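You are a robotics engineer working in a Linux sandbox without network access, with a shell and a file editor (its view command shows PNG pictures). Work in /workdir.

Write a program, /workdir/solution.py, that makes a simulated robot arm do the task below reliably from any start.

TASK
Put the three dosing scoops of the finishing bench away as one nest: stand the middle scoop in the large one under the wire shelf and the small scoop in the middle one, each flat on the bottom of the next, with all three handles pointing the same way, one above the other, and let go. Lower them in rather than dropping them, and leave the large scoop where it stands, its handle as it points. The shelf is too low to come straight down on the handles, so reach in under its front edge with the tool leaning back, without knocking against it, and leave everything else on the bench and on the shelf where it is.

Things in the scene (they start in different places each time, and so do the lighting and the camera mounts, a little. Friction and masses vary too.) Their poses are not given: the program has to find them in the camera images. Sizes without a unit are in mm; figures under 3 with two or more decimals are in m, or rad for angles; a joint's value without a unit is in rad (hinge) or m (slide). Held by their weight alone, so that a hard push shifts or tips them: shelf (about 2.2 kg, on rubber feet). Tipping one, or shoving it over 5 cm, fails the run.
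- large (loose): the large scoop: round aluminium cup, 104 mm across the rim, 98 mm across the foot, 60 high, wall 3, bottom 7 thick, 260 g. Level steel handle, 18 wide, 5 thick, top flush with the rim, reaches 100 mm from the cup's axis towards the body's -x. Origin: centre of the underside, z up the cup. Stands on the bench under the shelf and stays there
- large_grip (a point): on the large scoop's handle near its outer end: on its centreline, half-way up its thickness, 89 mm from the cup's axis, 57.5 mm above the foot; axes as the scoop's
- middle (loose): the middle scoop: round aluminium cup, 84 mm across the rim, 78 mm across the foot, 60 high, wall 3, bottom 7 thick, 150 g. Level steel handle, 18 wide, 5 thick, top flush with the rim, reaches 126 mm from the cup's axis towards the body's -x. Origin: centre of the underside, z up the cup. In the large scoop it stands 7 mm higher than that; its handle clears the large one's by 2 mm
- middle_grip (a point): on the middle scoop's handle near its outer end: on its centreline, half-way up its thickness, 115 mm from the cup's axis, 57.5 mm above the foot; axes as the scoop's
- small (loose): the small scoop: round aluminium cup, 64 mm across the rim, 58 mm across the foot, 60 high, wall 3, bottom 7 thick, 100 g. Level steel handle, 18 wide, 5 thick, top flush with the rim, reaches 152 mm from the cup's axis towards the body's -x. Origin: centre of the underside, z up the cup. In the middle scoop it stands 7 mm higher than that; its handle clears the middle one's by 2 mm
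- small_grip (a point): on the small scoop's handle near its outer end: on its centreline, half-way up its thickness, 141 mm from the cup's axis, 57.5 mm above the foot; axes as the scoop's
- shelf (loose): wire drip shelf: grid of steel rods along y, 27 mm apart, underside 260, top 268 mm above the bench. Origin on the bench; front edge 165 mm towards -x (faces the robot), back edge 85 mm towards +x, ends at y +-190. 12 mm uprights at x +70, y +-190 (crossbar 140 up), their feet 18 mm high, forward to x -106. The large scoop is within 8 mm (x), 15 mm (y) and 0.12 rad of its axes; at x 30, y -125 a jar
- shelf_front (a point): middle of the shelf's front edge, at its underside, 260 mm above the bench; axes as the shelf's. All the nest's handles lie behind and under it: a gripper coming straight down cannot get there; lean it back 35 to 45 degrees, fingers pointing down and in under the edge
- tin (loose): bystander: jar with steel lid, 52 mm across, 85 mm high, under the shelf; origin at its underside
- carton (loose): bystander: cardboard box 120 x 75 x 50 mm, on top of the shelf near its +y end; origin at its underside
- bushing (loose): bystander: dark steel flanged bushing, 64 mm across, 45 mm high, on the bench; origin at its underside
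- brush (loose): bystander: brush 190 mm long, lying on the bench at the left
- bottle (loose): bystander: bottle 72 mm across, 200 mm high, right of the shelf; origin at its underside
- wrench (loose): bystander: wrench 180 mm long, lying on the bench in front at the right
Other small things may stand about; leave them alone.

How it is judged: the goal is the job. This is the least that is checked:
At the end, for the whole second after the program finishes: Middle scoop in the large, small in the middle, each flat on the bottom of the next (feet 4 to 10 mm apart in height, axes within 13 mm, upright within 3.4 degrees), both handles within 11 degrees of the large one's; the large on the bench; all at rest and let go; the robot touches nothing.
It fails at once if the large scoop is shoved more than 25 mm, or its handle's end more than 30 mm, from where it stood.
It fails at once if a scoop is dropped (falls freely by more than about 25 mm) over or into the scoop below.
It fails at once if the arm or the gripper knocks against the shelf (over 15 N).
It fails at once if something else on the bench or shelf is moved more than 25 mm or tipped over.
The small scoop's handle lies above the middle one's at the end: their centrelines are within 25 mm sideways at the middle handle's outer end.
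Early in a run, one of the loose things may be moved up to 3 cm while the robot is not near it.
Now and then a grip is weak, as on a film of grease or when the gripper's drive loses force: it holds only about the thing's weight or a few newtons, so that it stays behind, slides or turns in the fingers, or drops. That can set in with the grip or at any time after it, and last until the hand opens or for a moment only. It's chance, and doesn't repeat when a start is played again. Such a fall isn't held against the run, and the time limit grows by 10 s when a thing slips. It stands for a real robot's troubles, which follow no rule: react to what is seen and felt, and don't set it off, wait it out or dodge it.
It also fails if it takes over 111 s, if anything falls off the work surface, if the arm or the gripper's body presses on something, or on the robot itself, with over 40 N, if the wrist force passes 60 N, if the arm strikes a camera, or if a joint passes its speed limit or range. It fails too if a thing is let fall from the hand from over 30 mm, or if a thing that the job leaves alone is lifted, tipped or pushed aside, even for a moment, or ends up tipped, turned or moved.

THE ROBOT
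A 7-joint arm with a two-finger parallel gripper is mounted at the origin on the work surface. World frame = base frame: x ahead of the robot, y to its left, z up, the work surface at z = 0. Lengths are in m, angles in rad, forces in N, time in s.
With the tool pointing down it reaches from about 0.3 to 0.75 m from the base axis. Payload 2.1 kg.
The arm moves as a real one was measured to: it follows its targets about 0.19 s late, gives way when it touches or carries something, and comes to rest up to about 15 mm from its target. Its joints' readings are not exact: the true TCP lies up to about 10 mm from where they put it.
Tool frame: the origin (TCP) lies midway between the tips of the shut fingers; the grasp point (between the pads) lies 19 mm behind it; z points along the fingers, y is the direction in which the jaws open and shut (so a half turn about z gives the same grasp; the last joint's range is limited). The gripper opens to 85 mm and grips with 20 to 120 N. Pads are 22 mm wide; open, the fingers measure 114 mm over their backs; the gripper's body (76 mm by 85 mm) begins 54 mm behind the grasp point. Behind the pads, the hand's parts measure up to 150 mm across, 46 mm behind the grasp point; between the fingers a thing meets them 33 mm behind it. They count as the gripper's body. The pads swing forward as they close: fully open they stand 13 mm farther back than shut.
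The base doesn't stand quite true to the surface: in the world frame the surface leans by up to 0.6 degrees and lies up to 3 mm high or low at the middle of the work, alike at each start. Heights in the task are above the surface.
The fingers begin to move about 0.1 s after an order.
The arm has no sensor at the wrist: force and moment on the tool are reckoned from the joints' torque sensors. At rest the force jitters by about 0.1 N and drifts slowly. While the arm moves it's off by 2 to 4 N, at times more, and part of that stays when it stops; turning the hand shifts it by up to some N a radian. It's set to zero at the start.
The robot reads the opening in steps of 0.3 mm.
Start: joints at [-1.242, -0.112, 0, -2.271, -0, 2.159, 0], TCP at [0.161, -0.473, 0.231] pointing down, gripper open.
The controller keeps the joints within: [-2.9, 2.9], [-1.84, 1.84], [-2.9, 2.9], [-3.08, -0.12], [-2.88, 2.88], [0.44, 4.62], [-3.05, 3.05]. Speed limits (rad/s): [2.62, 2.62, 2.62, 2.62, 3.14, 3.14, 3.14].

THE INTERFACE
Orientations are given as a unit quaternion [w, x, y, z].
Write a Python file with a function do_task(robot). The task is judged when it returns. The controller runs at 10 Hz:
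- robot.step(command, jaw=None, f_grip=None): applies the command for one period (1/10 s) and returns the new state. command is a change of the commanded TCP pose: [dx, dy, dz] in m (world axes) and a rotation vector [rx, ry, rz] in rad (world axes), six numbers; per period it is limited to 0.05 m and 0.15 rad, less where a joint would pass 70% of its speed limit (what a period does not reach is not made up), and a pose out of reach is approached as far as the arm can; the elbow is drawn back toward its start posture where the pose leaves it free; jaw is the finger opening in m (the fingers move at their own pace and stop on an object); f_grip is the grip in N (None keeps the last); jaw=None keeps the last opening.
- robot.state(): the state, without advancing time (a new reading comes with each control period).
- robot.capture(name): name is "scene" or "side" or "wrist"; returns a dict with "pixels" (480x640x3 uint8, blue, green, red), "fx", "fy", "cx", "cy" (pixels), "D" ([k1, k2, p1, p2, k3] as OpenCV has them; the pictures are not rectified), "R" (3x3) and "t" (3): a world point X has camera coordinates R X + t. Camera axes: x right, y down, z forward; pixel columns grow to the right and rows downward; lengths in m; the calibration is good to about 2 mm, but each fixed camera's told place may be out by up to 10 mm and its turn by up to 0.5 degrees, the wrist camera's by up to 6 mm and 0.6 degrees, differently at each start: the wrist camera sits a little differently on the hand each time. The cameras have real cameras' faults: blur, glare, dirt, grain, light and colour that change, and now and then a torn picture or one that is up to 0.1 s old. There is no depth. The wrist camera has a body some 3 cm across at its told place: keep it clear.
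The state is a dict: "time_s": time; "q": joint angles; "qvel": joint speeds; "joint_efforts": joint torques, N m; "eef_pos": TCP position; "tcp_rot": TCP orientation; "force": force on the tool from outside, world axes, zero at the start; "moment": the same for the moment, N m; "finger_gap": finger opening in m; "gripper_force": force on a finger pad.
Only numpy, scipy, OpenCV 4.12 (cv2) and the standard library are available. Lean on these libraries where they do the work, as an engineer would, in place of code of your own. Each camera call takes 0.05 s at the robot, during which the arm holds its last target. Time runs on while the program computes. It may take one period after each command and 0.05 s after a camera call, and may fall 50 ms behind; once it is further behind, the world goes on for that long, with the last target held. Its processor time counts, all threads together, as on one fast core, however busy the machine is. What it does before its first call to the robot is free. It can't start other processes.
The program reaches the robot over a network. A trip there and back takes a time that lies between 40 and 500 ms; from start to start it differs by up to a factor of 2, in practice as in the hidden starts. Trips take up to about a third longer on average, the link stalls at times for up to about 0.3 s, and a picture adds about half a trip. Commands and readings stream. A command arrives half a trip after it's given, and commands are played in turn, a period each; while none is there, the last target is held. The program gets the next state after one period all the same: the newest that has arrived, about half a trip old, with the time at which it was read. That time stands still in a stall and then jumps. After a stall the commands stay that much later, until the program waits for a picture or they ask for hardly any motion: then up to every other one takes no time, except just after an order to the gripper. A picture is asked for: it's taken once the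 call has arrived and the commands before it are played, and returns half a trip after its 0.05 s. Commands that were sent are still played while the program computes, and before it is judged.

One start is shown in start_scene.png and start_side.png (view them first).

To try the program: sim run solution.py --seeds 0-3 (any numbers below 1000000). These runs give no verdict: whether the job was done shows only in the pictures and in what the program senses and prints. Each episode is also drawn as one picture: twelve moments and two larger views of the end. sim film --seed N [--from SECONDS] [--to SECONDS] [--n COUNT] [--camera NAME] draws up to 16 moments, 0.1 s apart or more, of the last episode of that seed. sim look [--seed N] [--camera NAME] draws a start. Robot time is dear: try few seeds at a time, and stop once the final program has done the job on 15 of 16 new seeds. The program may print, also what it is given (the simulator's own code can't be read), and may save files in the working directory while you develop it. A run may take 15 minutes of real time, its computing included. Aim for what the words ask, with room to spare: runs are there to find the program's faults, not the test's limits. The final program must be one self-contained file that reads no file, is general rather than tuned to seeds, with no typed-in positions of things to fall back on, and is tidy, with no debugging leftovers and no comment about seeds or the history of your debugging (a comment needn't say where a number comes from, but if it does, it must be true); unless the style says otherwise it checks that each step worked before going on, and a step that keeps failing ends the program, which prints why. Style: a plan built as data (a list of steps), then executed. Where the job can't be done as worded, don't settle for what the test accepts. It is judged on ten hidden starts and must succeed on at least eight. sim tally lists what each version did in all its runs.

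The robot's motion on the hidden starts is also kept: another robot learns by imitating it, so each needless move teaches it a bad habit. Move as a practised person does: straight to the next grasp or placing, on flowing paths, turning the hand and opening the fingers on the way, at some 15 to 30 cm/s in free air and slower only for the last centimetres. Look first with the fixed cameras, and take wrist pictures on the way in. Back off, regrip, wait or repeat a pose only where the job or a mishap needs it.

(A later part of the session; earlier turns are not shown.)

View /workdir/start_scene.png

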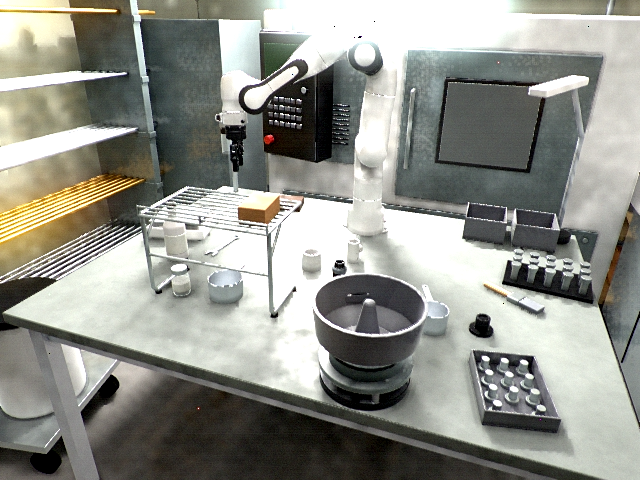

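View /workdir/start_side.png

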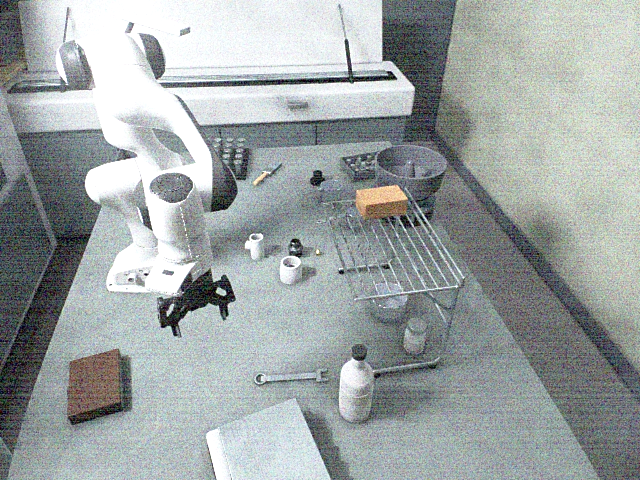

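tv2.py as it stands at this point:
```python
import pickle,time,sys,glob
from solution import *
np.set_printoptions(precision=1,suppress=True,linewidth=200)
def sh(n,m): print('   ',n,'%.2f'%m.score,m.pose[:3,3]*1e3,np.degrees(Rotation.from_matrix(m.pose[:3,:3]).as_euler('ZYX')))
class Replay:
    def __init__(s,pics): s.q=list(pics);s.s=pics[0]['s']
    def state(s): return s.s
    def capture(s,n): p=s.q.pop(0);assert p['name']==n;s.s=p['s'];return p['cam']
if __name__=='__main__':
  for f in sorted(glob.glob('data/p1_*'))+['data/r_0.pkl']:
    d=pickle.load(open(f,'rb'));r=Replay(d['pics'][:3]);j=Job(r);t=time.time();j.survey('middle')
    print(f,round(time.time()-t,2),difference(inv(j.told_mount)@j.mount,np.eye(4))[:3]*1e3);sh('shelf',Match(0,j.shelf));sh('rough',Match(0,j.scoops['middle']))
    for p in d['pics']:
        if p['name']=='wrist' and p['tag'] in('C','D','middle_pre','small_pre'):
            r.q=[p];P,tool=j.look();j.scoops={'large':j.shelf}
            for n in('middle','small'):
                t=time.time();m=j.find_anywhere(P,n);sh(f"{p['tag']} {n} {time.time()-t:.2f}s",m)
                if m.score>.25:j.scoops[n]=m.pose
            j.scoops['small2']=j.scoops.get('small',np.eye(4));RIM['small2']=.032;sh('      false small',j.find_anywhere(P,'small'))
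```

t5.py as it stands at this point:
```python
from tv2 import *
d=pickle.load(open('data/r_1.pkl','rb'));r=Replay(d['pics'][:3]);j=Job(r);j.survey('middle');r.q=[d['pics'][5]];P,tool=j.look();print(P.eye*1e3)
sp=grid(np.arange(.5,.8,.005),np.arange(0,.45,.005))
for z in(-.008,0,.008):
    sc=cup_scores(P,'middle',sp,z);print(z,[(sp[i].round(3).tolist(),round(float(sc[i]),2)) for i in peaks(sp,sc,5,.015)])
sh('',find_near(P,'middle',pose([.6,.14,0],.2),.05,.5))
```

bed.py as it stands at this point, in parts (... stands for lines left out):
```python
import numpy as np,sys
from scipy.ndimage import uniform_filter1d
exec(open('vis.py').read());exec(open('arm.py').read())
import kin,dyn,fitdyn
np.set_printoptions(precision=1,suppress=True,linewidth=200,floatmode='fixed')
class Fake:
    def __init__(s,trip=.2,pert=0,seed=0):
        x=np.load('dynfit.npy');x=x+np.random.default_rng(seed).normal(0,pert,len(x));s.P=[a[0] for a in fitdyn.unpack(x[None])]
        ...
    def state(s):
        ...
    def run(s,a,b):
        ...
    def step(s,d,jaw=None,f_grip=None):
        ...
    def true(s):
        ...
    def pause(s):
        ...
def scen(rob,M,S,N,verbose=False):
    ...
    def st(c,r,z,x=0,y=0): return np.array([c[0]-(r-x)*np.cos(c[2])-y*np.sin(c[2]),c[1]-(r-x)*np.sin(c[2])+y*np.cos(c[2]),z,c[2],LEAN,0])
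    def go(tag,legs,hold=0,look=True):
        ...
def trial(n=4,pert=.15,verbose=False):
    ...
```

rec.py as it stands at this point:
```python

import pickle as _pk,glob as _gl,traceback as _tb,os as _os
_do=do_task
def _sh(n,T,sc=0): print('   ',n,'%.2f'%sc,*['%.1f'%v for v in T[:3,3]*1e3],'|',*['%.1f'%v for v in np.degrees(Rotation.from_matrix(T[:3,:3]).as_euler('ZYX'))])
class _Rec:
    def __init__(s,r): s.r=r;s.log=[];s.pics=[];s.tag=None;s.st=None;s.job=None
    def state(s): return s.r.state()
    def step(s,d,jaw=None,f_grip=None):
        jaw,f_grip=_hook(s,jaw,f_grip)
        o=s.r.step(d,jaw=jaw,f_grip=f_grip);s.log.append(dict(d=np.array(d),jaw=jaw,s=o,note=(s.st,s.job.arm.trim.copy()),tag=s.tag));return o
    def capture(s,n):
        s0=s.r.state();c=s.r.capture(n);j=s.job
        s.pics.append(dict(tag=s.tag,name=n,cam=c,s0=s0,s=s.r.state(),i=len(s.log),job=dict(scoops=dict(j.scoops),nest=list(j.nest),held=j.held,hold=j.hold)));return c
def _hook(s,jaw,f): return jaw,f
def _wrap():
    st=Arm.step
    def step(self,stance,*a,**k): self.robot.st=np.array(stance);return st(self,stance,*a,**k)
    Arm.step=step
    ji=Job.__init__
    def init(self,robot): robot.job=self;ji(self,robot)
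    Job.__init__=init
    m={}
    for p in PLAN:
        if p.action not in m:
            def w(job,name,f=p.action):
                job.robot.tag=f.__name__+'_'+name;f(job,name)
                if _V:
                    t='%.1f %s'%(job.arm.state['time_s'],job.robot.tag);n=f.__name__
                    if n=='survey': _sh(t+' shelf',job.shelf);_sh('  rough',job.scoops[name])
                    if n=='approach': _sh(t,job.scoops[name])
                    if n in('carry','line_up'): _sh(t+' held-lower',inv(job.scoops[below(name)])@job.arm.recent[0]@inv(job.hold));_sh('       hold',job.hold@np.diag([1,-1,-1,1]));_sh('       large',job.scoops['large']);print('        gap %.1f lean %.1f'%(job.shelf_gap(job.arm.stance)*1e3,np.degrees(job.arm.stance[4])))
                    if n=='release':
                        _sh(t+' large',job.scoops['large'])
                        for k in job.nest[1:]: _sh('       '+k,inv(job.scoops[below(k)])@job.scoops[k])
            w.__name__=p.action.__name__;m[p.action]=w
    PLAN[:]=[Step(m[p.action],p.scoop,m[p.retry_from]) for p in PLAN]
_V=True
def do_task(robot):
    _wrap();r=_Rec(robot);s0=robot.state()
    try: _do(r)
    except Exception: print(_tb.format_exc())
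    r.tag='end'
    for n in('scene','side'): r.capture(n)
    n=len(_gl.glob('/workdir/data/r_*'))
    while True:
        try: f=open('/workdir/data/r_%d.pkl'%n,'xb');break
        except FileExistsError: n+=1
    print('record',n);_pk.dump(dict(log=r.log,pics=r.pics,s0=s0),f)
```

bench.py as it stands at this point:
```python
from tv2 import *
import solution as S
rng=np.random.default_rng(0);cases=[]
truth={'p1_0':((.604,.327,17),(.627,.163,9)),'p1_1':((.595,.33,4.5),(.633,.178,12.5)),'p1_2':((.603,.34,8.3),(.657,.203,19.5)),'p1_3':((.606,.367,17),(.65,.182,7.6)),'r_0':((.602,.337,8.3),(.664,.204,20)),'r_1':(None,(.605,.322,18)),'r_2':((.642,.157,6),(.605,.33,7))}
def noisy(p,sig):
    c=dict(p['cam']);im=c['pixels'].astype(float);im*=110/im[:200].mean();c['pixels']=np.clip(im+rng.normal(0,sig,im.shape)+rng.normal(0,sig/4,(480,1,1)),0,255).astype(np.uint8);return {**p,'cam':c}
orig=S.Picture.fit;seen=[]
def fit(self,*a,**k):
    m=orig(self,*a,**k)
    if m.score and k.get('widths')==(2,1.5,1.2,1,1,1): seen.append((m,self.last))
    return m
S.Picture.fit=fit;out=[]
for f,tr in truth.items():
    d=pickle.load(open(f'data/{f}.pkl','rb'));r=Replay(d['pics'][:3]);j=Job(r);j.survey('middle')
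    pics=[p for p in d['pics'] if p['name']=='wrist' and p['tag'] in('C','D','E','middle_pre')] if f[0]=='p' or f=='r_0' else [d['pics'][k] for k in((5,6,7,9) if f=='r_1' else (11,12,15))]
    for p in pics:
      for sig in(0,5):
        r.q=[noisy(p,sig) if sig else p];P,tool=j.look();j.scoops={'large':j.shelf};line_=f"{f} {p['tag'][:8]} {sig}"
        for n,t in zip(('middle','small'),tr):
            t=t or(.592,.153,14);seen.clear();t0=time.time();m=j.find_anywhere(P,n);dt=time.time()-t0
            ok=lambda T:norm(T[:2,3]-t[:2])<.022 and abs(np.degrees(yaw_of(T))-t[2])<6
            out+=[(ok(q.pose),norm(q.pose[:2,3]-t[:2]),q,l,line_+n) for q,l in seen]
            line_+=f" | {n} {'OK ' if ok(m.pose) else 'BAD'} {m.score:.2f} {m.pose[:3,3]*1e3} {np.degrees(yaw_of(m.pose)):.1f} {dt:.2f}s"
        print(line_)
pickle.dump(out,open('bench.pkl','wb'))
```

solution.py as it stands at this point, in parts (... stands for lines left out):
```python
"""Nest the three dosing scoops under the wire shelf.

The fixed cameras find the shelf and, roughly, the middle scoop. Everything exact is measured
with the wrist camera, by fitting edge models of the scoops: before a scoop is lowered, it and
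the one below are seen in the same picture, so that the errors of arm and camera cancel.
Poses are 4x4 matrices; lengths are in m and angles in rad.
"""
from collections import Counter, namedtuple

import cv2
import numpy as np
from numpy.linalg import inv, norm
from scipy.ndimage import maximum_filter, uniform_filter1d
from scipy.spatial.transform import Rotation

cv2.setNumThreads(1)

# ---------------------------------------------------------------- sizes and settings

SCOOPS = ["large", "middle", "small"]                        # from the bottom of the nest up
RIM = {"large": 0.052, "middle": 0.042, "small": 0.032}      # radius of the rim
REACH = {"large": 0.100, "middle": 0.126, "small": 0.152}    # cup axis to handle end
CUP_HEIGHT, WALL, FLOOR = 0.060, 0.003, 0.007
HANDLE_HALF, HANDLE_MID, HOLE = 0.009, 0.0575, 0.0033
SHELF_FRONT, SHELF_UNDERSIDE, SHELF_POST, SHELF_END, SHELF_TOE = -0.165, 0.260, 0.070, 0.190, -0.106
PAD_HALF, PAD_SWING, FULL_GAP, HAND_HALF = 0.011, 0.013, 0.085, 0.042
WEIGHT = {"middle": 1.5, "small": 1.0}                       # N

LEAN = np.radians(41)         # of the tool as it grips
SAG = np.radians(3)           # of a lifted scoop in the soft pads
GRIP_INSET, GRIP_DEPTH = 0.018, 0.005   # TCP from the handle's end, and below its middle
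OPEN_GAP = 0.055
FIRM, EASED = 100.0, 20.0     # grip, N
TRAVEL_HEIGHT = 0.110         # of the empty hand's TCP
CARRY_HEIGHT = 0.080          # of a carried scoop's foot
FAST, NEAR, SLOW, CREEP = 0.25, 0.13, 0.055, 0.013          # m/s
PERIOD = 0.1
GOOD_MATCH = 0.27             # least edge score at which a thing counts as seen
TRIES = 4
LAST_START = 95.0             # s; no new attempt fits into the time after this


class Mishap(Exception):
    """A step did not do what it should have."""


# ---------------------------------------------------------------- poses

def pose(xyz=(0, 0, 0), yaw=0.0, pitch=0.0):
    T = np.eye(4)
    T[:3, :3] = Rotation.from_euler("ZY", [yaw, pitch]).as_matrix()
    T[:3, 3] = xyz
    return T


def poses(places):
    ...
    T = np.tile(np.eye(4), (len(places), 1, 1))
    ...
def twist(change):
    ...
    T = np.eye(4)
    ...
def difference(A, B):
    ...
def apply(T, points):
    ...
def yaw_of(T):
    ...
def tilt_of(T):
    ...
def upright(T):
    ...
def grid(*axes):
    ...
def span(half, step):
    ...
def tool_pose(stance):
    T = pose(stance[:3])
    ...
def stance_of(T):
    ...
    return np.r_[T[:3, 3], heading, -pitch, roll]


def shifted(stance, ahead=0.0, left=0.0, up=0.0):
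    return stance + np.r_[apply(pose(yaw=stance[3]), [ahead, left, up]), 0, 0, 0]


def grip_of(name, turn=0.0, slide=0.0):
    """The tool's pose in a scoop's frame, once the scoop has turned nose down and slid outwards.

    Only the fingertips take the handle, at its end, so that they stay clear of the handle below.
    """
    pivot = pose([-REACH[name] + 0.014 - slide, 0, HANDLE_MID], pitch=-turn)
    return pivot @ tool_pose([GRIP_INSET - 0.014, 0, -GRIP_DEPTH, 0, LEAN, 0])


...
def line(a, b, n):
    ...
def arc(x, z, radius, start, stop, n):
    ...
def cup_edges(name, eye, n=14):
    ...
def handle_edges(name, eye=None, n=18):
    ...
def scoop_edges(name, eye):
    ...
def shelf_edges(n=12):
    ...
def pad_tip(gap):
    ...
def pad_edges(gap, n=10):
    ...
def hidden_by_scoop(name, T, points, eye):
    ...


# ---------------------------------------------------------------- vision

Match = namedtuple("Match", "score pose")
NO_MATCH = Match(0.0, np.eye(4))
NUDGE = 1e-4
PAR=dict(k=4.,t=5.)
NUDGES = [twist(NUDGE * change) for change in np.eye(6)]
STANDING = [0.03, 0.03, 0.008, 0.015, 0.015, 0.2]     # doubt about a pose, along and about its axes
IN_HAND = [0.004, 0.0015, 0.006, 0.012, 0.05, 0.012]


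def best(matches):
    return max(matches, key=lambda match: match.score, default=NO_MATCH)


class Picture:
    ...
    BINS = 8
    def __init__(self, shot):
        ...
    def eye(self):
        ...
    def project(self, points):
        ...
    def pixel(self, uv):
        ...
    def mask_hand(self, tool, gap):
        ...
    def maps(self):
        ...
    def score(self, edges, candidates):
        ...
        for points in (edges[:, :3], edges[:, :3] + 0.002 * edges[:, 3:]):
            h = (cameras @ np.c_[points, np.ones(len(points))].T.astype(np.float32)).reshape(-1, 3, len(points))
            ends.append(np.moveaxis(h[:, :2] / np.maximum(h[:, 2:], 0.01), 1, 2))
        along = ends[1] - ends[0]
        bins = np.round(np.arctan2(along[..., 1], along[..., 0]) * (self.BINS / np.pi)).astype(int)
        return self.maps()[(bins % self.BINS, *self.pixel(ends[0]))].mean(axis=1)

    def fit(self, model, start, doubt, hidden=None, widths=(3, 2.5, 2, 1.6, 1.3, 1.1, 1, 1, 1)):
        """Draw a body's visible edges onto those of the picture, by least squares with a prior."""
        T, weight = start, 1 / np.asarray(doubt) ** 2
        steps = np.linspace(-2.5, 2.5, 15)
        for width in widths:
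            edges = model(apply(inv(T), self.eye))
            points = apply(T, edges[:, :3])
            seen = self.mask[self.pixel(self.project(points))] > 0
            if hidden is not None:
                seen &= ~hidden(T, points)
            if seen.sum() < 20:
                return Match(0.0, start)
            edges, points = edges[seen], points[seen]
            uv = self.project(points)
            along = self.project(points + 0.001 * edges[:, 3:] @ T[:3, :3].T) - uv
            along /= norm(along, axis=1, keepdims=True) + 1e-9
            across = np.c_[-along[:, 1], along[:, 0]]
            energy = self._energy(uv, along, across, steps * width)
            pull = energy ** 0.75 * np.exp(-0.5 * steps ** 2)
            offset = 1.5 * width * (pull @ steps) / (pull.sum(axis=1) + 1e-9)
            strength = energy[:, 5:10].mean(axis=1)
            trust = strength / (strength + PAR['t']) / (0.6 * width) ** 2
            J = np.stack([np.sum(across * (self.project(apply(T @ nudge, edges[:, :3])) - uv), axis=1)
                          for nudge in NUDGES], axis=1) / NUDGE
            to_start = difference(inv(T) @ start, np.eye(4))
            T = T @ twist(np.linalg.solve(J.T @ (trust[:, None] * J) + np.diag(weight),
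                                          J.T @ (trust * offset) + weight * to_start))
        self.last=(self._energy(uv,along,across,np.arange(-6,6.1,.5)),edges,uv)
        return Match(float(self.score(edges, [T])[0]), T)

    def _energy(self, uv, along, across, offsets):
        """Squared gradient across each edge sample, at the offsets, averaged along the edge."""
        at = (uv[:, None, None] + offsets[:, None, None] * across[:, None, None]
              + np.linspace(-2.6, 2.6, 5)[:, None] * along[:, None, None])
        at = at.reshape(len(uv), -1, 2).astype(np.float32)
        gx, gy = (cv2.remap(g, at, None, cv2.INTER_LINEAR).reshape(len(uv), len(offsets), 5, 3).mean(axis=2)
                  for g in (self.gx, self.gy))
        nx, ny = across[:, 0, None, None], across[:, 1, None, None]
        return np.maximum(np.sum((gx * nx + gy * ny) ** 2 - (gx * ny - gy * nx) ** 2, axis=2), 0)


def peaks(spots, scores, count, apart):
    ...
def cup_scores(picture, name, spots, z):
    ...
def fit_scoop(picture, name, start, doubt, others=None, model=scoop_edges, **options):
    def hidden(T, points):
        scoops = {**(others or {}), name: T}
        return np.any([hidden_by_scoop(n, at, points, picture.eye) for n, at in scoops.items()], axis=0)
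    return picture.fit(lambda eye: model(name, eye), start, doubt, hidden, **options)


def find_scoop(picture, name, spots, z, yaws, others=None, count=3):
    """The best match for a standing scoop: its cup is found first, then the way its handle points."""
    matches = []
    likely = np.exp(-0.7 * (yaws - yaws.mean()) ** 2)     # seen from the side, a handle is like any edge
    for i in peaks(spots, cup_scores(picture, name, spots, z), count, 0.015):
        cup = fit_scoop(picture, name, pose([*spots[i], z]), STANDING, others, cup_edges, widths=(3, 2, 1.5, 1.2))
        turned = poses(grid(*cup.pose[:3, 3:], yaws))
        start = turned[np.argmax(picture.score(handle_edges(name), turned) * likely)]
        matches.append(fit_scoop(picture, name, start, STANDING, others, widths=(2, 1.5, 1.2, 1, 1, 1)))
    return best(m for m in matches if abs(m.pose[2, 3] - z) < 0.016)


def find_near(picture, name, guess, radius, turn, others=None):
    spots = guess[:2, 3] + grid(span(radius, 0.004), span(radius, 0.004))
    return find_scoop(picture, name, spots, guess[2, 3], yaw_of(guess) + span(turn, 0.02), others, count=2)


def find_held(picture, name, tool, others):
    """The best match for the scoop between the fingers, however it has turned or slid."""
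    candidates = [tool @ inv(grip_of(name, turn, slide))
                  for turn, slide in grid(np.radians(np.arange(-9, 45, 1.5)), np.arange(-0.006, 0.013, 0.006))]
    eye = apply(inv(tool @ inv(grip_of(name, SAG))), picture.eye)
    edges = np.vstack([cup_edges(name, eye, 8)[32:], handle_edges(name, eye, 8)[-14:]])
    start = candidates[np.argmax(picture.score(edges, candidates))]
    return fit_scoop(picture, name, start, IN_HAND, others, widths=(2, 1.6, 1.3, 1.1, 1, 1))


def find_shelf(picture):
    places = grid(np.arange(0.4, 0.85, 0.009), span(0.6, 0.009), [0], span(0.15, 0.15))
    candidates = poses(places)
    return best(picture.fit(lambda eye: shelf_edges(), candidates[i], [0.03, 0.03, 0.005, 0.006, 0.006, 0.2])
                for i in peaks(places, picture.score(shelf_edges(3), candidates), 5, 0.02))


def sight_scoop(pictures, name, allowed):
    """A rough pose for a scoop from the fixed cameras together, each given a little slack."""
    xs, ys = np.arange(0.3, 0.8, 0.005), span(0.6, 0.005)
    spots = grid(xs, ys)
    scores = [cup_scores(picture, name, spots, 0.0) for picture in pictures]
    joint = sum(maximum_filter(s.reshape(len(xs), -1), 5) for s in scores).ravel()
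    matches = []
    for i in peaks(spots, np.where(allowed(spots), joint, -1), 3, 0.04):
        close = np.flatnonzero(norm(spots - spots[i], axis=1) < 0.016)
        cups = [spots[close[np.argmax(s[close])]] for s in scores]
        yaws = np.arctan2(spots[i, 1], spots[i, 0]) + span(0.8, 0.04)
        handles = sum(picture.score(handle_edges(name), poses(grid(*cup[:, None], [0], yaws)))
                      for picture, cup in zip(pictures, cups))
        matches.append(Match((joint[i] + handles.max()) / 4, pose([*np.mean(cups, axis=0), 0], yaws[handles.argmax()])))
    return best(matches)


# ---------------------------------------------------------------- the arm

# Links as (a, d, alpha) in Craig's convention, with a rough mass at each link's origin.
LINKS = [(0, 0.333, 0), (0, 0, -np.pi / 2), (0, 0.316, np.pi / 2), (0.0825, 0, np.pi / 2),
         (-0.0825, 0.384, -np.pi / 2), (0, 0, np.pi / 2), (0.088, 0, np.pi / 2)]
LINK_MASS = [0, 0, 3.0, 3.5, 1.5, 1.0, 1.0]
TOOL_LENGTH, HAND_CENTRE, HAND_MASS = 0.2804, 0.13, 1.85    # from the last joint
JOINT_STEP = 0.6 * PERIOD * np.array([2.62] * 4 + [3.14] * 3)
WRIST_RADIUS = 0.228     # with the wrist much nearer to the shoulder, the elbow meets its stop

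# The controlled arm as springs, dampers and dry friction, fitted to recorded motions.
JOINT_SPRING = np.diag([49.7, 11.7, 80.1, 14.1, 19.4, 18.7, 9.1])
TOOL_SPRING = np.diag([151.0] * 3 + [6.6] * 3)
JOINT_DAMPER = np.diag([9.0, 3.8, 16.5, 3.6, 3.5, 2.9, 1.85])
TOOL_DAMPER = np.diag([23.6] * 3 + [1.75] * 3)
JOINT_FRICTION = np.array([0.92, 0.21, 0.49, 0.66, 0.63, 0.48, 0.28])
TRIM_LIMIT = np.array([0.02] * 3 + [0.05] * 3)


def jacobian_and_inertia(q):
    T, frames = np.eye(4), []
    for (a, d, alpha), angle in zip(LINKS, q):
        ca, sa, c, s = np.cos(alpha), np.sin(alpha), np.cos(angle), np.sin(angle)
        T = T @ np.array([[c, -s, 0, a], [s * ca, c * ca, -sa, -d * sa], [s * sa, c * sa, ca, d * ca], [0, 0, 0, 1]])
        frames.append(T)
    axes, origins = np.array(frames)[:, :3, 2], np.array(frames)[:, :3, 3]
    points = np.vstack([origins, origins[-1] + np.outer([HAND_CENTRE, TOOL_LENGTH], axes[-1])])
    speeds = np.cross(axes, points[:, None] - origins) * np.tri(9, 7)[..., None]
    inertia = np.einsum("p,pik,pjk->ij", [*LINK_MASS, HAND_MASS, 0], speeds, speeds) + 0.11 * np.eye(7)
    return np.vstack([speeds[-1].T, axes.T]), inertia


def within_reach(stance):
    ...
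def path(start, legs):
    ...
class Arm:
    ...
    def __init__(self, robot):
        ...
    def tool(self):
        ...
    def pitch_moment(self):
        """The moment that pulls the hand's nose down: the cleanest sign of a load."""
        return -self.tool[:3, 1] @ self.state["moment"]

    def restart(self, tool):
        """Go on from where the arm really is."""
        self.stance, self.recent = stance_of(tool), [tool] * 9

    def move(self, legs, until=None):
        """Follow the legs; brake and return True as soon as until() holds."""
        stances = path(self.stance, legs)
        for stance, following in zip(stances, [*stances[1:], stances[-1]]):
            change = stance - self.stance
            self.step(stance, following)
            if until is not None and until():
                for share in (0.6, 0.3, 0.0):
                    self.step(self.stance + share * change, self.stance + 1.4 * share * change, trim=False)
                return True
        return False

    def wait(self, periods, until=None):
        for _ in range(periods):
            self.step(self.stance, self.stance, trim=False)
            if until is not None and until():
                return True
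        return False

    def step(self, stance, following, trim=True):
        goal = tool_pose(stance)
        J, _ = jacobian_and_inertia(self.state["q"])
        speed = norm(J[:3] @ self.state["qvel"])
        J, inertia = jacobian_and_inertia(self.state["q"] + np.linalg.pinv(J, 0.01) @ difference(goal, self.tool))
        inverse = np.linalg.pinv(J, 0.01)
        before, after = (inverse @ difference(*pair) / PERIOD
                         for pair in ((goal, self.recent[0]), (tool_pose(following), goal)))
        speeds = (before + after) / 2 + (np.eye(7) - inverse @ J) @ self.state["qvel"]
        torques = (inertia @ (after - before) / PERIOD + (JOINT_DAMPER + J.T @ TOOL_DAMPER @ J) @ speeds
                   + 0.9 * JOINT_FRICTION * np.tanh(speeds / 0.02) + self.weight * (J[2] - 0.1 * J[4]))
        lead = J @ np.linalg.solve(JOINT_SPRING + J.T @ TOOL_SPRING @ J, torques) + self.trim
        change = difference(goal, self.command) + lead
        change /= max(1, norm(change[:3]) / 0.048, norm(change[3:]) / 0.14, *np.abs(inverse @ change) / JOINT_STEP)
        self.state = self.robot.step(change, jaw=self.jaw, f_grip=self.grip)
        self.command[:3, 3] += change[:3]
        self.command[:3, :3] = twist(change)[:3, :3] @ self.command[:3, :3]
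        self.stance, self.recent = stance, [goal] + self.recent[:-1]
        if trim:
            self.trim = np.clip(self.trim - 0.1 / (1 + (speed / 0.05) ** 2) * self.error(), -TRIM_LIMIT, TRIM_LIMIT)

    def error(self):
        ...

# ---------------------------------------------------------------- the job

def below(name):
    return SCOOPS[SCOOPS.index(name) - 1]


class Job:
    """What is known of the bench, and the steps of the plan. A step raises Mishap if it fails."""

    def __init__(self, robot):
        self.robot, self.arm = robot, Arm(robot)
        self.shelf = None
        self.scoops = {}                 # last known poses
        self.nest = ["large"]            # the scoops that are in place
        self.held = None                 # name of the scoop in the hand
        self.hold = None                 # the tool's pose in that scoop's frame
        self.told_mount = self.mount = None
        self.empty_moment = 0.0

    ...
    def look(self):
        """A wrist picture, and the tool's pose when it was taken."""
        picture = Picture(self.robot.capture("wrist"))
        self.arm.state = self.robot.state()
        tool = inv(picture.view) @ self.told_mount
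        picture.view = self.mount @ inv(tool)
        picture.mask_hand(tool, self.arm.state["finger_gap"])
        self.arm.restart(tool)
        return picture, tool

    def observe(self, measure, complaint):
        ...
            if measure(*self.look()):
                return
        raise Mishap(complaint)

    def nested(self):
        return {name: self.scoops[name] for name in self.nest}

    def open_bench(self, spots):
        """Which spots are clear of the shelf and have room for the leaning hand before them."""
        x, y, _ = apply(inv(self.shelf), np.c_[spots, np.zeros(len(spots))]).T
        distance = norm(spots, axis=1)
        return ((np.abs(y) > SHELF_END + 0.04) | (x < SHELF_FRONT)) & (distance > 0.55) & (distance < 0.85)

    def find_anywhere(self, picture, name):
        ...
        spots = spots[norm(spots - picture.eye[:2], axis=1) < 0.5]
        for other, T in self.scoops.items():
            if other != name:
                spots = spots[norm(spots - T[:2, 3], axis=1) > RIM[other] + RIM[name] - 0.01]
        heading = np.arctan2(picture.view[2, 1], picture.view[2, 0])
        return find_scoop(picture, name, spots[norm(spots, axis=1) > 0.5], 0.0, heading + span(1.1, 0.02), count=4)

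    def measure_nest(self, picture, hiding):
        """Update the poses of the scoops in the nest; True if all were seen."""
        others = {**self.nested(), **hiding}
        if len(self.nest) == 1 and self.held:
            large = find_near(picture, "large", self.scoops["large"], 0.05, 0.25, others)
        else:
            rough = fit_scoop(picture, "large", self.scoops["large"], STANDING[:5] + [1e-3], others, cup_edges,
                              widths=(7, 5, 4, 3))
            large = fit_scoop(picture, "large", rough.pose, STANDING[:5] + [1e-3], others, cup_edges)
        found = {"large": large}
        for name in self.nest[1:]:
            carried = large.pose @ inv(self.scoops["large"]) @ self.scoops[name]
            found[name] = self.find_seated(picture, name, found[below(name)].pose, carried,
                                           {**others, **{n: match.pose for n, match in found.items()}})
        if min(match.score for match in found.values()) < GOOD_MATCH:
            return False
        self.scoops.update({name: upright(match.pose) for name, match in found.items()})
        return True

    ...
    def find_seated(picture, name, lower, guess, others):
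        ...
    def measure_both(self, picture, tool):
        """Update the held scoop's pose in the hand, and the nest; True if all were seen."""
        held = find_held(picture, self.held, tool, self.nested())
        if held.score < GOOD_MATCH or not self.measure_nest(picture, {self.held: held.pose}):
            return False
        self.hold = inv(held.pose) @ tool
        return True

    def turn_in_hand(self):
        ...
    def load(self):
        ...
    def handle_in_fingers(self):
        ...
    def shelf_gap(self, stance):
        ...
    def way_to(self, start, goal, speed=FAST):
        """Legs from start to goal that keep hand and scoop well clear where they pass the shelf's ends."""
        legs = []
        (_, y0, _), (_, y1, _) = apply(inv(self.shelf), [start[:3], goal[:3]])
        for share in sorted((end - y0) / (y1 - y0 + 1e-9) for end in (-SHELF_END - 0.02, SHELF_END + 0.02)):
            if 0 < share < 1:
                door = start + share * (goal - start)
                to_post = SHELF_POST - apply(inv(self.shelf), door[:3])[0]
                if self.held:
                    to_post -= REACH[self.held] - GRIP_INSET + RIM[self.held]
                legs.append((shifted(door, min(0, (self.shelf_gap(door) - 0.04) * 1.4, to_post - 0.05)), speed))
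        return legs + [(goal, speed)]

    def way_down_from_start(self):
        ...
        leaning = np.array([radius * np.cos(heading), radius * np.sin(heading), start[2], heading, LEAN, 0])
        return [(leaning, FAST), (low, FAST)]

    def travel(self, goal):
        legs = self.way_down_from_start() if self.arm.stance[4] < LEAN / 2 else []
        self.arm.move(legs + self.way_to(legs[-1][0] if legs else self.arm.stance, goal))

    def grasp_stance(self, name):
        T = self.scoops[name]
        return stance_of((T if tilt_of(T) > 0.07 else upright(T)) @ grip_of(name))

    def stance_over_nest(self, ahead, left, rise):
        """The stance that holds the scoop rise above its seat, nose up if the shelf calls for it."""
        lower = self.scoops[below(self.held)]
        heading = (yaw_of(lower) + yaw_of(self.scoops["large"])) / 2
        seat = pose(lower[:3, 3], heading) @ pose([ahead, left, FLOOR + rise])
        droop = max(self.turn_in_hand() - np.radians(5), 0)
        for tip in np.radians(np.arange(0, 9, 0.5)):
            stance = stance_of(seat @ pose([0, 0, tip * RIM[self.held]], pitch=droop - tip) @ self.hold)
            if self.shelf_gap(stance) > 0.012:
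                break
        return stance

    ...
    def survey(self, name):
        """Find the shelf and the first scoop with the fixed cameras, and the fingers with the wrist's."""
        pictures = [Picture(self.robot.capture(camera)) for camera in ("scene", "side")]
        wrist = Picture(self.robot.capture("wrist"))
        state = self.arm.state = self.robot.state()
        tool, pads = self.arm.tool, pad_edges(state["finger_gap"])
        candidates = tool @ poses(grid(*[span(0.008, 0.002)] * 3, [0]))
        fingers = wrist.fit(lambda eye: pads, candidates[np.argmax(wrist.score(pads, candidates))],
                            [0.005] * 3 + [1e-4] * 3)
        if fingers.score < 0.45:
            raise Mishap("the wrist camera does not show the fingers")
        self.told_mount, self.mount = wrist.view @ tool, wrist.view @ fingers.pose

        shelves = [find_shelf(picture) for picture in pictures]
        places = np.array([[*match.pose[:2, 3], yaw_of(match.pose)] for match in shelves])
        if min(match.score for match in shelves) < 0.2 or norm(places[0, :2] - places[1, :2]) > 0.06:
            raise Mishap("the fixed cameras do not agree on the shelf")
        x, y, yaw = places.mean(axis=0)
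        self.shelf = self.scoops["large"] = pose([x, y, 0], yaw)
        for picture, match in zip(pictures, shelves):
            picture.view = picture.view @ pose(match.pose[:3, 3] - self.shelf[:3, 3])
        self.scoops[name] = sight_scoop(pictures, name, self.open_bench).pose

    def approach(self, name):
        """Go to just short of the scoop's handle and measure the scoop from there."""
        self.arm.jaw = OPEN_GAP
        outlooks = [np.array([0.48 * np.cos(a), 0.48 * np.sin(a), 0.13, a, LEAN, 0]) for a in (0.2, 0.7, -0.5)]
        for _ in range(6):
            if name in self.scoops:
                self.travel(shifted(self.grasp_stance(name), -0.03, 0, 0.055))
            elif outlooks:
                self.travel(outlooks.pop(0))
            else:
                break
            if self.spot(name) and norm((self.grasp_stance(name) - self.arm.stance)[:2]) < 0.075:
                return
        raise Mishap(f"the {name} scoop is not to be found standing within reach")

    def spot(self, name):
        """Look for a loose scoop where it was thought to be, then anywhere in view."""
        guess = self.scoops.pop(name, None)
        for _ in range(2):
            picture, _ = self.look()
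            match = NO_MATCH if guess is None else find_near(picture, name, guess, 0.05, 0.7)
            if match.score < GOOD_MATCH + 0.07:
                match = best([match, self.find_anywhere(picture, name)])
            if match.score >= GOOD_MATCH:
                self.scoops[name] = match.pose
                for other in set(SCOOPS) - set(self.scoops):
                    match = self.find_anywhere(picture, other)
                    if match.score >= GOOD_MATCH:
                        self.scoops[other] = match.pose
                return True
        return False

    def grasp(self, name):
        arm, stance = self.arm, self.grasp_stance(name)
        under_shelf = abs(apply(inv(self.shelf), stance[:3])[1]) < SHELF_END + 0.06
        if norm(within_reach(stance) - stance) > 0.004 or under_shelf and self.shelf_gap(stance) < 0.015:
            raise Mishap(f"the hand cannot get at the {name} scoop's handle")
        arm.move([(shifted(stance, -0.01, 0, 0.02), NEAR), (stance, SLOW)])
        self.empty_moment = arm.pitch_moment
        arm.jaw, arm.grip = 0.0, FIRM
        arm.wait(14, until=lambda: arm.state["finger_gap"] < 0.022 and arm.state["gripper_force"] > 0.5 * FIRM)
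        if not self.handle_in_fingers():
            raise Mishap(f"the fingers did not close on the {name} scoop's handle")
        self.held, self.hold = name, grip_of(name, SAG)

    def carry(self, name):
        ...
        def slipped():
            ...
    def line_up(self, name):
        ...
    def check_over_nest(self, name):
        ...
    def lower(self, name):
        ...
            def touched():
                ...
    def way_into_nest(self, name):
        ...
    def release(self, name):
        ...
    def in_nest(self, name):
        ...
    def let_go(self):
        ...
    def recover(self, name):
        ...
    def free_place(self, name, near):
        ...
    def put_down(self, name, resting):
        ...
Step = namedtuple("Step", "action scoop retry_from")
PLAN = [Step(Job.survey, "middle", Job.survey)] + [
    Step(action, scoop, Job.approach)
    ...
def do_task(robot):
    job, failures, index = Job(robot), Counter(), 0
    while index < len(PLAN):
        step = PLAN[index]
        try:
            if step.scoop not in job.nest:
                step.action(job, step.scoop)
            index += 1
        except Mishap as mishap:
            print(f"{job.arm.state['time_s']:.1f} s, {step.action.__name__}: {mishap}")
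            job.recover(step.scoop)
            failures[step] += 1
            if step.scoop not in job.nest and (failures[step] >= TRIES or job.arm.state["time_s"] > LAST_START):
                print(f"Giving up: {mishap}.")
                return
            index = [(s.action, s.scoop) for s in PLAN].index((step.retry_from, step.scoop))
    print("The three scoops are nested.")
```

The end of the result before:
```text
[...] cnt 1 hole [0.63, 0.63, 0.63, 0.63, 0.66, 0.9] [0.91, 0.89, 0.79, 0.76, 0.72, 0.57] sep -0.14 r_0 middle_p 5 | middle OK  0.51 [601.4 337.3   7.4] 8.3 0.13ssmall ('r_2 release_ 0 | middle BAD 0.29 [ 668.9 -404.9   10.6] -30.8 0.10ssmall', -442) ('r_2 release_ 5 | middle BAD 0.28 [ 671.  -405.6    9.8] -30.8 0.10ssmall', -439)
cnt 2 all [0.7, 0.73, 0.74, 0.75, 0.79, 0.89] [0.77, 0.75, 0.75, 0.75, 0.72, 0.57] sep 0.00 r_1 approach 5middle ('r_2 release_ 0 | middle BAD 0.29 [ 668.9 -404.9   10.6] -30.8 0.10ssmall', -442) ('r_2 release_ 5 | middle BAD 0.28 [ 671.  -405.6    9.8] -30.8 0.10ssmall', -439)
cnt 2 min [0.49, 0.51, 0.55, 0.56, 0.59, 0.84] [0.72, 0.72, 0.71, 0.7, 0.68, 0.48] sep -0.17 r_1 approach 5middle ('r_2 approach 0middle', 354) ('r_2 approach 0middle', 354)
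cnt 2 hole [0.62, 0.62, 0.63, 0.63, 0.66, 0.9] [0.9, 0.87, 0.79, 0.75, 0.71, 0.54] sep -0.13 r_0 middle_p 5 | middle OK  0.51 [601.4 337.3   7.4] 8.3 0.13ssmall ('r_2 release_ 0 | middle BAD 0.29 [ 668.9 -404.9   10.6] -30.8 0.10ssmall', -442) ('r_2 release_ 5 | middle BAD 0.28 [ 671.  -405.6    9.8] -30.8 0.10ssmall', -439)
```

```bash
cd /workdir; python3 - <<'E'
s=open('solution.py').read()
def rep(a,b):
    global s
    assert s.count(a)==1,(s.count(a),a);s=s.replace(a,b)
def cut(a,b,new=''):
    global s
    i=s.index(a);j=s.index(b,i);s=s[:i]+new+s[j:]
rep('''The fixed cameras find the shelf and, roughly, the middle scoop. Everything exact is measured
with the wrist camera, by fitting edge models of the scoops: before a scoop is lowered, it and
the one below are seen in the same picture, so that the errors of arm and camera cancel.''','''The fixed cameras find the shelf, which sets the way in. The scoops are measured with the wrist
camera, by fitting edge models: before a scoop is lowered, it and the one below are seen in the
same picture, so that the errors of arm and camera cancel.''')
rep("import maximum_filter, uniform","import uniform")
rep("GOOD_MATCH = 0.27             # least edge score at which a thing counts as seen","GOOD_MATCH = 0.48             # least edge score at which a thing counts as seen\nKNOCK = 14.0                  # N; a greater change of force during a move stops it")
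rep("PAR=dict(k=4.,t=5.)\n","");rep("PAR['k']","4.0");rep("PAR['t']","5.0")
rep("IN_HAND = [0.004, 0.0015, 0.006, 0.012, 0.05, 0.012]\n","IN_HAND = [0.004, 0.001, 0.004, 0.012, 0.04, 0.03]\nSTILL_IN_HAND = [0.0005, 0.0003, 0.0005, 0.003, 0.005, 0.005]\n")
cut("    def fit(self","        steps = np.linspace",'''    def fit(self, model, start, doubt, hidden=None, widths=(3, 2.5, 2, 1.6, 1.3, 1.1, 1, 1, 1), about=(0, 0, 0)):
        """Draw a body's visible edges onto those of the picture, by least squares with a prior.

        The doubt is that of the start pose at the body's point about; widths are the search
        widths of the successive rounds, in pixels.
        """
        T, weight = start @ pose(about), 1 / np.asarray(doubt) ** 2
        prior, about = T, np.r_[about, 0, 0, 0]
''')
rep("edges = model(apply(inv(T), self.eye))","edges = model(apply(inv(T), self.eye) + about[:3]) - about")
rep("hidden(T, points)\n            if","hidden(T @ twist(-about), points)\n            if")
rep("to_start = difference(inv(T) @ start","to_start = difference(inv(T) @ prior")
cut("        self.last=","    def _energy",'''        energy = self._energy(uv, along, across, np.array([-0.5, 0, 0.5, -5, -4, -3, 3, 4, 5])).reshape(-1, 3, 3)
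        on, beside = energy[:, 0].max(axis=1), energy[:, 1:].mean(axis=2)
        return Match(np.mean(on / (on + 1.5)) - 0.5 * np.mean(beside / (beside + 1.5)), T @ twist(-about))

''')
rep('''    """The best match for a standing scoop: its cup''','''    """Matches for a standing scoop: its cup''')
rep("def find_scoop(","def find_standing(")
rep("    return best(m for m in matches if abs(m.pose[2, 3] - z) < 0.016)","    return [match for match in matches if abs(match.pose[2, 3] - z) < 0.016]")
rep("    return find_scoop(picture, name, spots, guess[2, 3], yaw_of(guess) + span(turn, 0.02), others, count=2)","    return best(find_standing(picture, name, spots, guess[2, 3], yaw_of(guess) + span(turn, 0.02), others, count=2))")
cut("def find_held","def find_shelf",'''def fit_held(picture, name, start, doubt, others):
    return fit_scoop(picture, name, start, doubt, others, widths=(2, 1.6, 1.3, 1.1, 1, 1), about=grip_point(name))


def find_held(picture, name, tool, others):
    """The best match for the scoop between the fingers, however it has turned or slid there."""
    turns = [tool @ inv(grip_of(name, turn)) @ pose(grip_point(name)) for turn in np.radians(np.arange(-9, 45, 1.5))]
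    slides = poses(grid([-0.005, 0, 0.005, 0.01], [0], span(0.004, 0.004), span(0.09, 0.03)))
    candidates = (np.array(turns)[:, None] @ slides @ pose(-grip_point(name))).reshape(-1, 4, 4)
    edges = scoop_edges(name, apply(grip_of(name, SAG) @ inv(tool), picture.eye))[::2]
    return fit_held(picture, name, candidates[np.argmax(picture.score(edges, candidates))], IN_HAND, others)


''')
cut("def sight_scoop","# ---------------------------------------------------------------- the arm")
cut("def grip_of","# ------",'''def grip_point(name):
    """Where the pads hold a handle: near its end, so that they stay clear of the handle below."""
    return np.array([GRIP_INSET - REACH[name], 0, HANDLE_MID])


def grip_of(name, turn=0.0):
    """The tool's pose in a scoop's frame, once the scoop has turned nose down in the fingers."""
    return pose(grip_point(name), pitch=-turn) @ tool_pose([GRIP_PAST, 0, -GRIP_PAST, 0, LEAN, 0])


''')
rep("GRIP_INSET, GRIP_DEPTH = 0.018, 0.005   # TCP from the handle's end, and below its middle","GRIP_INSET = 0.014            # of the grip from the handle's end\nGRIP_PAST = 0.005             # of the TCP ahead of the grip, and below it")
rep("TRIM_LIMIT = np.array([0.02] * 3 + [0.05] * 3)\n","")
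rep("self.trim = np.clip(self.trim - 0.1 / (1 + (speed / 0.05) ** 2) * self.error(), -TRIM_LIMIT, TRIM_LIMIT)","self.trim -= 0.1 / (1 + (speed / 0.05) ** 2) * np.clip(self.error(), -2 * STICKING, 2 * STICKING)")
rep("\n\ndef jacobian_and","STICKING = np.array([0.003] * 3 + [0.01] * 3)     # errors up to this size come and go with friction\n\n\ndef jacobian_and")
rep('''    def move(self, legs, until=None):
        """Follow the legs; brake and return True as soon as until() holds."""
        stances = path(self.stance, legs)
''','''    def settle(self, tool):
        """At rest and free: trim away the error that friction doesn't explain, and go on from here."""
        error = difference(tool, self.recent[0])
        self.trim -= error - 0.6 * np.clip(error, -STICKING, STICKING)
        self.restart(tool)

    def move(self, legs, until=None):
        """Follow the legs; brake and return True as soon as until() holds."""
        stances, force = path(self.stance, legs), self.state["force"]
''')
rep('''            if until is not None and until():
                for share in (0.6, 0.3, 0.0):
                    self.step(self.stance + share * change, self.stance + 1.4 * share * change, trim=False)
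                return True''','''            if norm(self.state["force"] - force) > KNOCK:
                self.restart(self.tool)
                self.wait(1)
                raise Mishap("the hand met something")
            if until is not None and until():
                for share in (0.6, 0.3, 0.0):
                    self.step(self.stance + share * change, self.stance + 1.4 * share * change, trim=False)
                return True''')
rep("        self.arm.restart(tool)\n        return picture","        self.arm.settle(tool)\n        return picture")
cut("    def open_bench","    def measure_nest",'''    def open_side(self):
        """The sign of the shelf's y on the side where the robot has the bench before it."""
        return -np.sign(self.shelf[1, 3])

    def find_loose(self, picture, names):
        """Matches, by name, for the named scoops anywhere on the open bench, no two on one spot."""
        spots = grid(np.arange(0.45, 0.8, 0.005), span(0.6, 0.005), [0])
        spots = spots[(self.open_side() * apply(inv(self.shelf), spots)[:, 1] > -0.02)
                      & (norm(spots, axis=1) > 0.52) & (norm(spots - picture.eye, axis=1) < 0.52), :2]
        for T in (T for name, T in self.scoops.items() if name not in names):
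            spots = spots[norm(spots - T[:2, 3], axis=1) > 0.065]
        yaws = np.arctan2(picture.view[2, 1], picture.view[2, 0]) + span(1.0, 0.02)
        options = [[None] + [m for m in find_standing(picture, name, spots, 0.0, yaws, count=4)
                             if m.score >= GOOD_MATCH and self.can_grasp(name, m.pose)] for name in names]
        choices = [{name: m for name, m in zip(names, choice) if m} for choice in product(*options)]
        return max((choice for choice in choices
                    if all(norm((a.pose - b.pose)[:2, 3]) > 0.07 for a, b in combinations(choice.values(), 2))),
                   key=lambda choice: sum(m.score - GOOD_MATCH + 0.05 for m in choice.values()))

''')
rep("from collections import Counter, namedtuple\n","from collections import Counter, namedtuple\nfrom itertools import combinations, product\n")
rep('''        held = find_held(picture, self.held, tool, self.nested())
''','''        held = find_held(picture, self.held, tool, self.nested())
        if self.hold_measured:
            unmoved = fit_held(picture, self.held, tool @ inv(self.hold), STILL_IN_HAND, self.nested())
            held = held if held.score > unmoved.score + 0.07 else unmoved
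''')
rep("        self.hold = inv(held.pose) @ tool\n","        self.hold, self.hold_measured = inv(held.pose) @ tool, True\n")
rep("        self.held, self.hold = name, grip_of(name, SAG)","        self.held, self.hold, self.hold_measured = name, grip_of(name, SAG), False")
rep("        self.told_mount = self","        self.hold_measured = False\n        self.told_mount = self")
rep("REACH[self.held] - GRIP_INSET +","REACH[self.held] - GRIP_INSET - GRIP_PAST +")
cut("    def grasp_stance","    def stance_over_nest",'''    def can_grasp(self, name, T):
        """Whether the leaning hand can get at the handle of a scoop at T."""
        stance = grasp_stance(name, T)
        under_shelf = abs(apply(inv(self.shelf), stance[:3])[1]) < SHELF_END + 0.06
        return (norm(within_reach(stance) - stance) < 0.004 and abs(stance[3]) < 0.9
                and not (under_shelf and self.shelf_gap(shifted(stance, 0, 0, 0.02)) < 0.012))

''')
rep("class Job:",'''def grasp_stance(name, T):
    return stance_of((T if tilt_of(T) > 0.07 else upright(T)) @ grip_of(name))


class Job:''')
rep('''"""Find the shelf and the first scoop with''','''"""Find the shelf with''')
rep("fingers.score < 0.45","fingers.score < GOOD_MATCH")
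rep("for match in shelves) < 0.2 or","for match in shelves) < 0.25 or")
cut("        for picture, match in zip(pictures, shelves):","        arm.move([(shifted(stance, -0.01",'''
    def approach(self, name):
        """Go to just short of the scoop's handle, looking for it on the way if need be, and measure it."""
        outlooks = [self.outlook(beyond) for beyond in (0.18, 0.0, 0.32)]
        for _ in range(5):
            if name in self.scoops:
                self.travel(shifted(grasp_stance(name, self.scoops[name]), -0.03, 0, 0.055))
            elif outlooks:
                self.travel(outlooks.pop(0))
            else:
                break
            if self.spot(name) and norm((grasp_stance(name, self.scoops[name]) - self.arm.stance)[:2]) < 0.075:
                return
        raise Defeat(f"the {name} scoop is not to be seen standing where the hand can get at it")

    def outlook(self, beyond):
        """A stance that overlooks the bench, the given way past the shelf's end."""
        _, y, _ = apply(self.shelf, [SHELF_FRONT, self.open_side() * (SHELF_END + beyond), 0])
        return np.array([OUTLOOK_AHEAD, y, TRAVEL_HEIGHT, 0.7 * np.arctan2(y, OUTLOOK_AHEAD), LEAN, 0])

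    def spot(self, name):
        """Look for a scoop where it was thought to be, then, with any other missing one, all around."""
        guess = self.scoops.pop(name, None)
        for _ in range(2):
            picture, _ = self.look()
            match = NO_MATCH if guess is None else find_near(picture, name, guess, 0.045, 0.5)
            if match.score >= GOOD_MATCH and self.can_grasp(name, match.pose):
                self.scoops[name] = match.pose
            missing = [other for other in SCOOPS if other not in self.scoops]
            if missing:
                self.scoops.update({other: m.pose for other, m in self.find_loose(picture, missing).items()})
            if name in self.scoops:
                return True
        return False

    def grasp(self, name):
        arm, stance = self.arm, grasp_stance(name, self.scoops[name])
''')
rep("TRAVEL_HEIGHT = 0.110 ","OUTLOOK_AHEAD = 0.475         # x of the TCP, as near as the leaning hand comes to the base\nTRAVEL_HEIGHT = 0.110 ")
rep('''    """A step did not do what it should have."""
''','''    """A step did not do what it should have."""


class Defeat(Mishap):
    """A mishap that another attempt would not mend."""
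''')
rep('''            if step.scoop not in job.nest and (failures[step] >= TRIES or job.arm.state["time_s"] > LAST_START):''','''            hopeless = isinstance(mishap, Defeat) or failures[step] >= TRIES or job.arm.state["time_s"] > LAST_START
            if hopeless and step.scoop not in job.nest:''')
open('solution.py','w').write(s)
s=open('rec.py').read().replace(";_sh('  rough',job.scoops[name])","").replace("def _wrap():\n","""def _wrap():
    global fit_held
    mn=Job.find_seated;fh=fit_held
    def fit_held(*a):
        m=fh(*a);_S.append('h%.2f'%m.score);return m
    def fs(*a):
        m=mn(*a);_S.append('s%.2f'%m.score);return m
    Job.find_seated=staticmethod(fs)
""").replace("_V=True","_V=True;_S=[]").replace("n=f.__name__\n","n=f.__name__;t+=' '+','.join(_S);_S.clear()\n")
open('rec.py','w').write(s)
E
cat > t5.py <<'E'
from tv2 import *
import solution as S
for f,ks in(('p1_0',(5,6,9)),('p1_1',(5,6,9)),('p1_2',(5,6,9)),('p1_3',(5,6,9)),('r_0',(3,)),('r_1',(5,6,7)),('r_2',(11,12))):
    d=pickle.load(open(f'data/{f}.pkl','rb'));r=Replay(d['pics'][:3]);j=Job(r);j.survey('middle');print(f,[round(find_shelf(Picture(p['cam'])).score,2) for p in d['pics'][:2]])
    for k in ks:
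        r.q=[d['pics'][k]];t=time.time();P,tool=j.look()
        for n,m in j.find_loose(P,['middle','small']).items(): sh(f'{k} {n} {time.time()-t:.2f}',m)
for f,seq in(('r_0',(('middle',6,7),('small',15,16))),('r_2',(('middle',13,14),))):
    d=pickle.load(open(f'data/{f}.pkl','rb'));r=Replay(d['pics'][:3]);j=Job(r);j.survey('middle');print([(i,p['tag']) for i,p in enumerate(d['pics'])] if f=='r_0' else '')
    for n,a,b in seq:
        j.held,j.hold,j.hold_measured=n,grip_of(n,SAG),False
        for k in(a,b):
            r.q=[d['pics'][k]];t=time.time();P,tool=j.look();m=find_held(P,n,tool,j.nested());print(k,j.measure_both(P,tool),round(time.time()-t,2));sh('search',Match(m.score,inv(m.pose)@tool@np.diag([1,-1,-1,1])));sh('hold',Match(0,j.hold@np.diag([1,-1,-1,1])))
            for q in j.nest: sh(q,Match(0,j.scoops[q]))
        k={7:11,16:20,14:15}[b];j.held=None;j.scoops[n]=np.eye(4);r.q=[d['pics'][k]]*2;print('in nest',j.in_nest(n))
        for q in j.nest: sh(q,Match(0,j.scoops[q]))
E
python3 t5.py
```

```text
p1_0 [np.float64(0.6), np.float64(0.56)]
    5 middle 0.22 0.71 [605.2 323.9   4.5] [16.9 -0.8  0.1]
    5 small 0.22 0.70 [630.1 161.3   6.2] [ 8.6 -1.4  1.8]
    6 middle 0.22 0.65 [606.5 328.8   2. ] [17.6 -0.8  0.1]
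    6 small 0.22 0.67 [626.  165.1   4.2] [ 9.1 -0.9  0.4]
    9 middle 0.21 0.68 [602.4 328.2   7.2] [17.4 -1.4  0.8]
    9 small 0.21 0.72 [629.5 165.4   4.4] [ 9.1 -1.2  0.6]
p1_1 [np.float64(0.61), np.float64(0.5)]
    5 middle 0.20 0.59 [602.4 331.1  -3.6] [ 3.8 -2.2 -1.3]
    5 small 0.20 0.66 [635.5 175.5   6. ] [12.1 -0.9  0.5]
    6 middle 0.21 0.66 [595.  331.1   0.2] [ 4.7 -1.6 -0.8]
    6 small 0.21 0.66 [632.8 179.7   3.5] [12.9 -1.5  0.4]
    9 middle 0.21 0.57 [590.7 333.3   5.6] [ 7.5 -0.7  0.5]
    9 small 0.21 0.70 [634.8 181.    6. ] [12.4 -1.9  0.6]
p1_2 [np.float64(0.59), np.float64(0.54)]
    5 middle 0.23 0.67 [606.7 339.6   1.6] [ 7.7 -1.6  0.7]
    5 small 0.23 0.65 [656.9 199.9   8.9] [19.6 -0.8  0. ]
    6 middle 0.21 0.63 [602.9 341.1   0.7] [ 8.6 -0.8 -0.3]
    6 small 0.21 0.63 [658.4 205.9   2.3] [20.  -0.7  1.4]
    9 middle 0.20 0.61 [599.2 342.    8.6] [ 9.6 -1.5  0.7]
    9 small 0.20 0.58 [667.6 208.7   3.8] [20.8 -0.8 -1.2]
p1_3 [np.float64(0.57), np.float64(0.61)]
    5 middle 0.21 0.65 [614.7 370.3   0.2] [16.2 -2.1  1.5]
    5 small 0.21 0.72 [652.5 178.4   7.7] [ 7.7 -0.6 -1.6]
    6 middle 0.20 0.69 [609.5 370.3   3. ] [16.8 -1.7  0.6]
    6 small 0.20 0.69 [652.5 185.6   4. ] [ 7.8 -1.   0.7]
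    9 middle 0.22 0.67 [600.9 365.8   7.7] [17.1 -1.3  0.3]
    9 small 0.22 0.71 [663.1 188.3   3.3] [ 7.2 -1.8  1.4]
r_0 [np.float64(0.59), np.float64(0.54)]
    3 middle 0.22 0.65 [602.  337.4   7.2] [ 8.3 -0.   1.1]
    3 small 0.22 0.61 [666.1 204.6   6.3] [17.9 -0.6 -1. ]
r_1 [np.float64(0.59), np.float64(0.61)]
    5 middle 0.22 0.54 [591.1 152.8   3.3] [14.2 -0.4 -0.4]
    5 small 0.22 0.64 [605.8 322.6   7.3] [17.1 -0.2  0.4]
    6 middle 0.21 0.56 [590.9 152.9   3.5] [14.4 -0.1 -0.3]
    6 small 0.21 0.63 [605.9 322.6   7.3] [16.7 -0.3  0.4]
    7 small 0.22 0.67 [604.8 323.9   6. ] [15.  -0.4 -1. ]
r_2 [np.float64(0.58), np.float64(0.57)]
    11 middle 0.20 0.63 [642.1 157.3   3.8] [ 6.4 -1.1  1. ]
    11 small 0.20 0.63 [605.2 330.8   6.9] [ 7.7 -0.4  1.7]
    12 middle 0.22 0.72 [641.9 156.9   3.2] [ 6.1 -1.   1.1]
    12 small 0.22 0.65 [605.  329.8   6.1] [ 6.3 -0.9  1.5]
[(0, 'start'), (1, 'start'), (2, 'start'), (3, 'middle_pre'), (4, 'middle_at'), (5, 'middle_lift'), (6, 'middle_view'), (7, 'middle_hover'), (8, 'middle_hover'), (9, 'middle_hover'), (10, 'middle_down'), (11, 'middle_after'), (12, 'small_pre'), (13, 'small_at'), (14, 'small_lift'), (15, 'small_view'), (16, 'small_hover'), (17, 'small_hover'), (18, 'small_hover'), (19, 'small_down'), (20, 'small_after'), (21, 'small_after'), (22, 'small_after')]
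6 True 0.12
    search 0.67 [-113.1   -0.    47.8] [  2.  -53.8  -1.4]
    hold 0.00 [-113.1   -0.    47.8] [  2.  -53.8  -1.4]
    large 0.00 [ 636.9 -258.    -5.9] [-8.9  0.   0. ]
7 True 0.11
    search 0.61 [-115.4   -0.9   48.7] [  8.1 -63.8  -7.9]
    hold 0.00 [-112.9   -0.1   47.9] [  1.7 -53.9  -1.2]
    large 0.00 [ 630.6 -257.5   -1.9] [-9.5  0.   0. ]
in nest True
    large 0.00 [ 631.3 -256.7    1.5] [-9.6  0.   0. ]
    middle 0.00 [ 633.  -256.     5.8] [-13.4   0.    0. ]
15 True 0.11
    search 0.64 [-129.5    0.1   53.4] [ -0.6 -45.2  -0.1]
    hold 0.00 [-129.5    0.1   53.4] [ -0.6 -45.2  -0.1]
    large 0.00 [ 636.3 -257.8   -2.4] [-9.6  0.   0. ]
    middle 0.00 [ 626.  -250.     6.7] [-11.9   0.    0. ]
16 True 0.11
    search 0.39 [-136.4    0.2   58.4] [ 13.3 -82.4 -14.1]
    hold 0.00 [-129.4    0.2   53.5] [ -0.3 -45.3  -0.1]
    large 0.00 [ 630.7 -257.3   -0.3] [-9.6  0.   0. ]
    middle 0.00 [ 629.3 -256.3    5.7] [-13.2   0.    0. ]
in nest True
    large 0.00 [ 631.2 -256.2    0.6] [-9.6  0.   0. ]
    middle 0.00 [ 614.6 -245.2   13.2] [-11.9   0.    0. ]
    small 0.00 [ 624.6 -249.4   16.1] [-13.2   0.    0. ]

13 True 0.11
    search 0.77 [-112.9    0.2   50.5] [ -3.7 -41.4  -0.3]
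    hold 0.00 [-112.9    0.2   50.5] [ -3.7 -41.4  -0.3]
    large 0.00 [ 639.5 -246.7   -2.6] [-7.6  0.   0. ]
14 True 0.12
    search 0.36 [-108.7    0.9   55.7] [  0.1 -83.1  -4.3]
    hold 0.00 [-112.8    0.2   50.6] [ -3.7 -41.4  -0.4]
    large 0.00 [ 639.1 -247.7   -2.2] [-8.2  0.   0. ]
in nest True
    large 0.00 [ 641.9 -245.2    1.6] [-8.3  0.   0. ]
    middle 0.00 [ 633.1 -237.3    8.2] [-3.3  0.   0. ]
```

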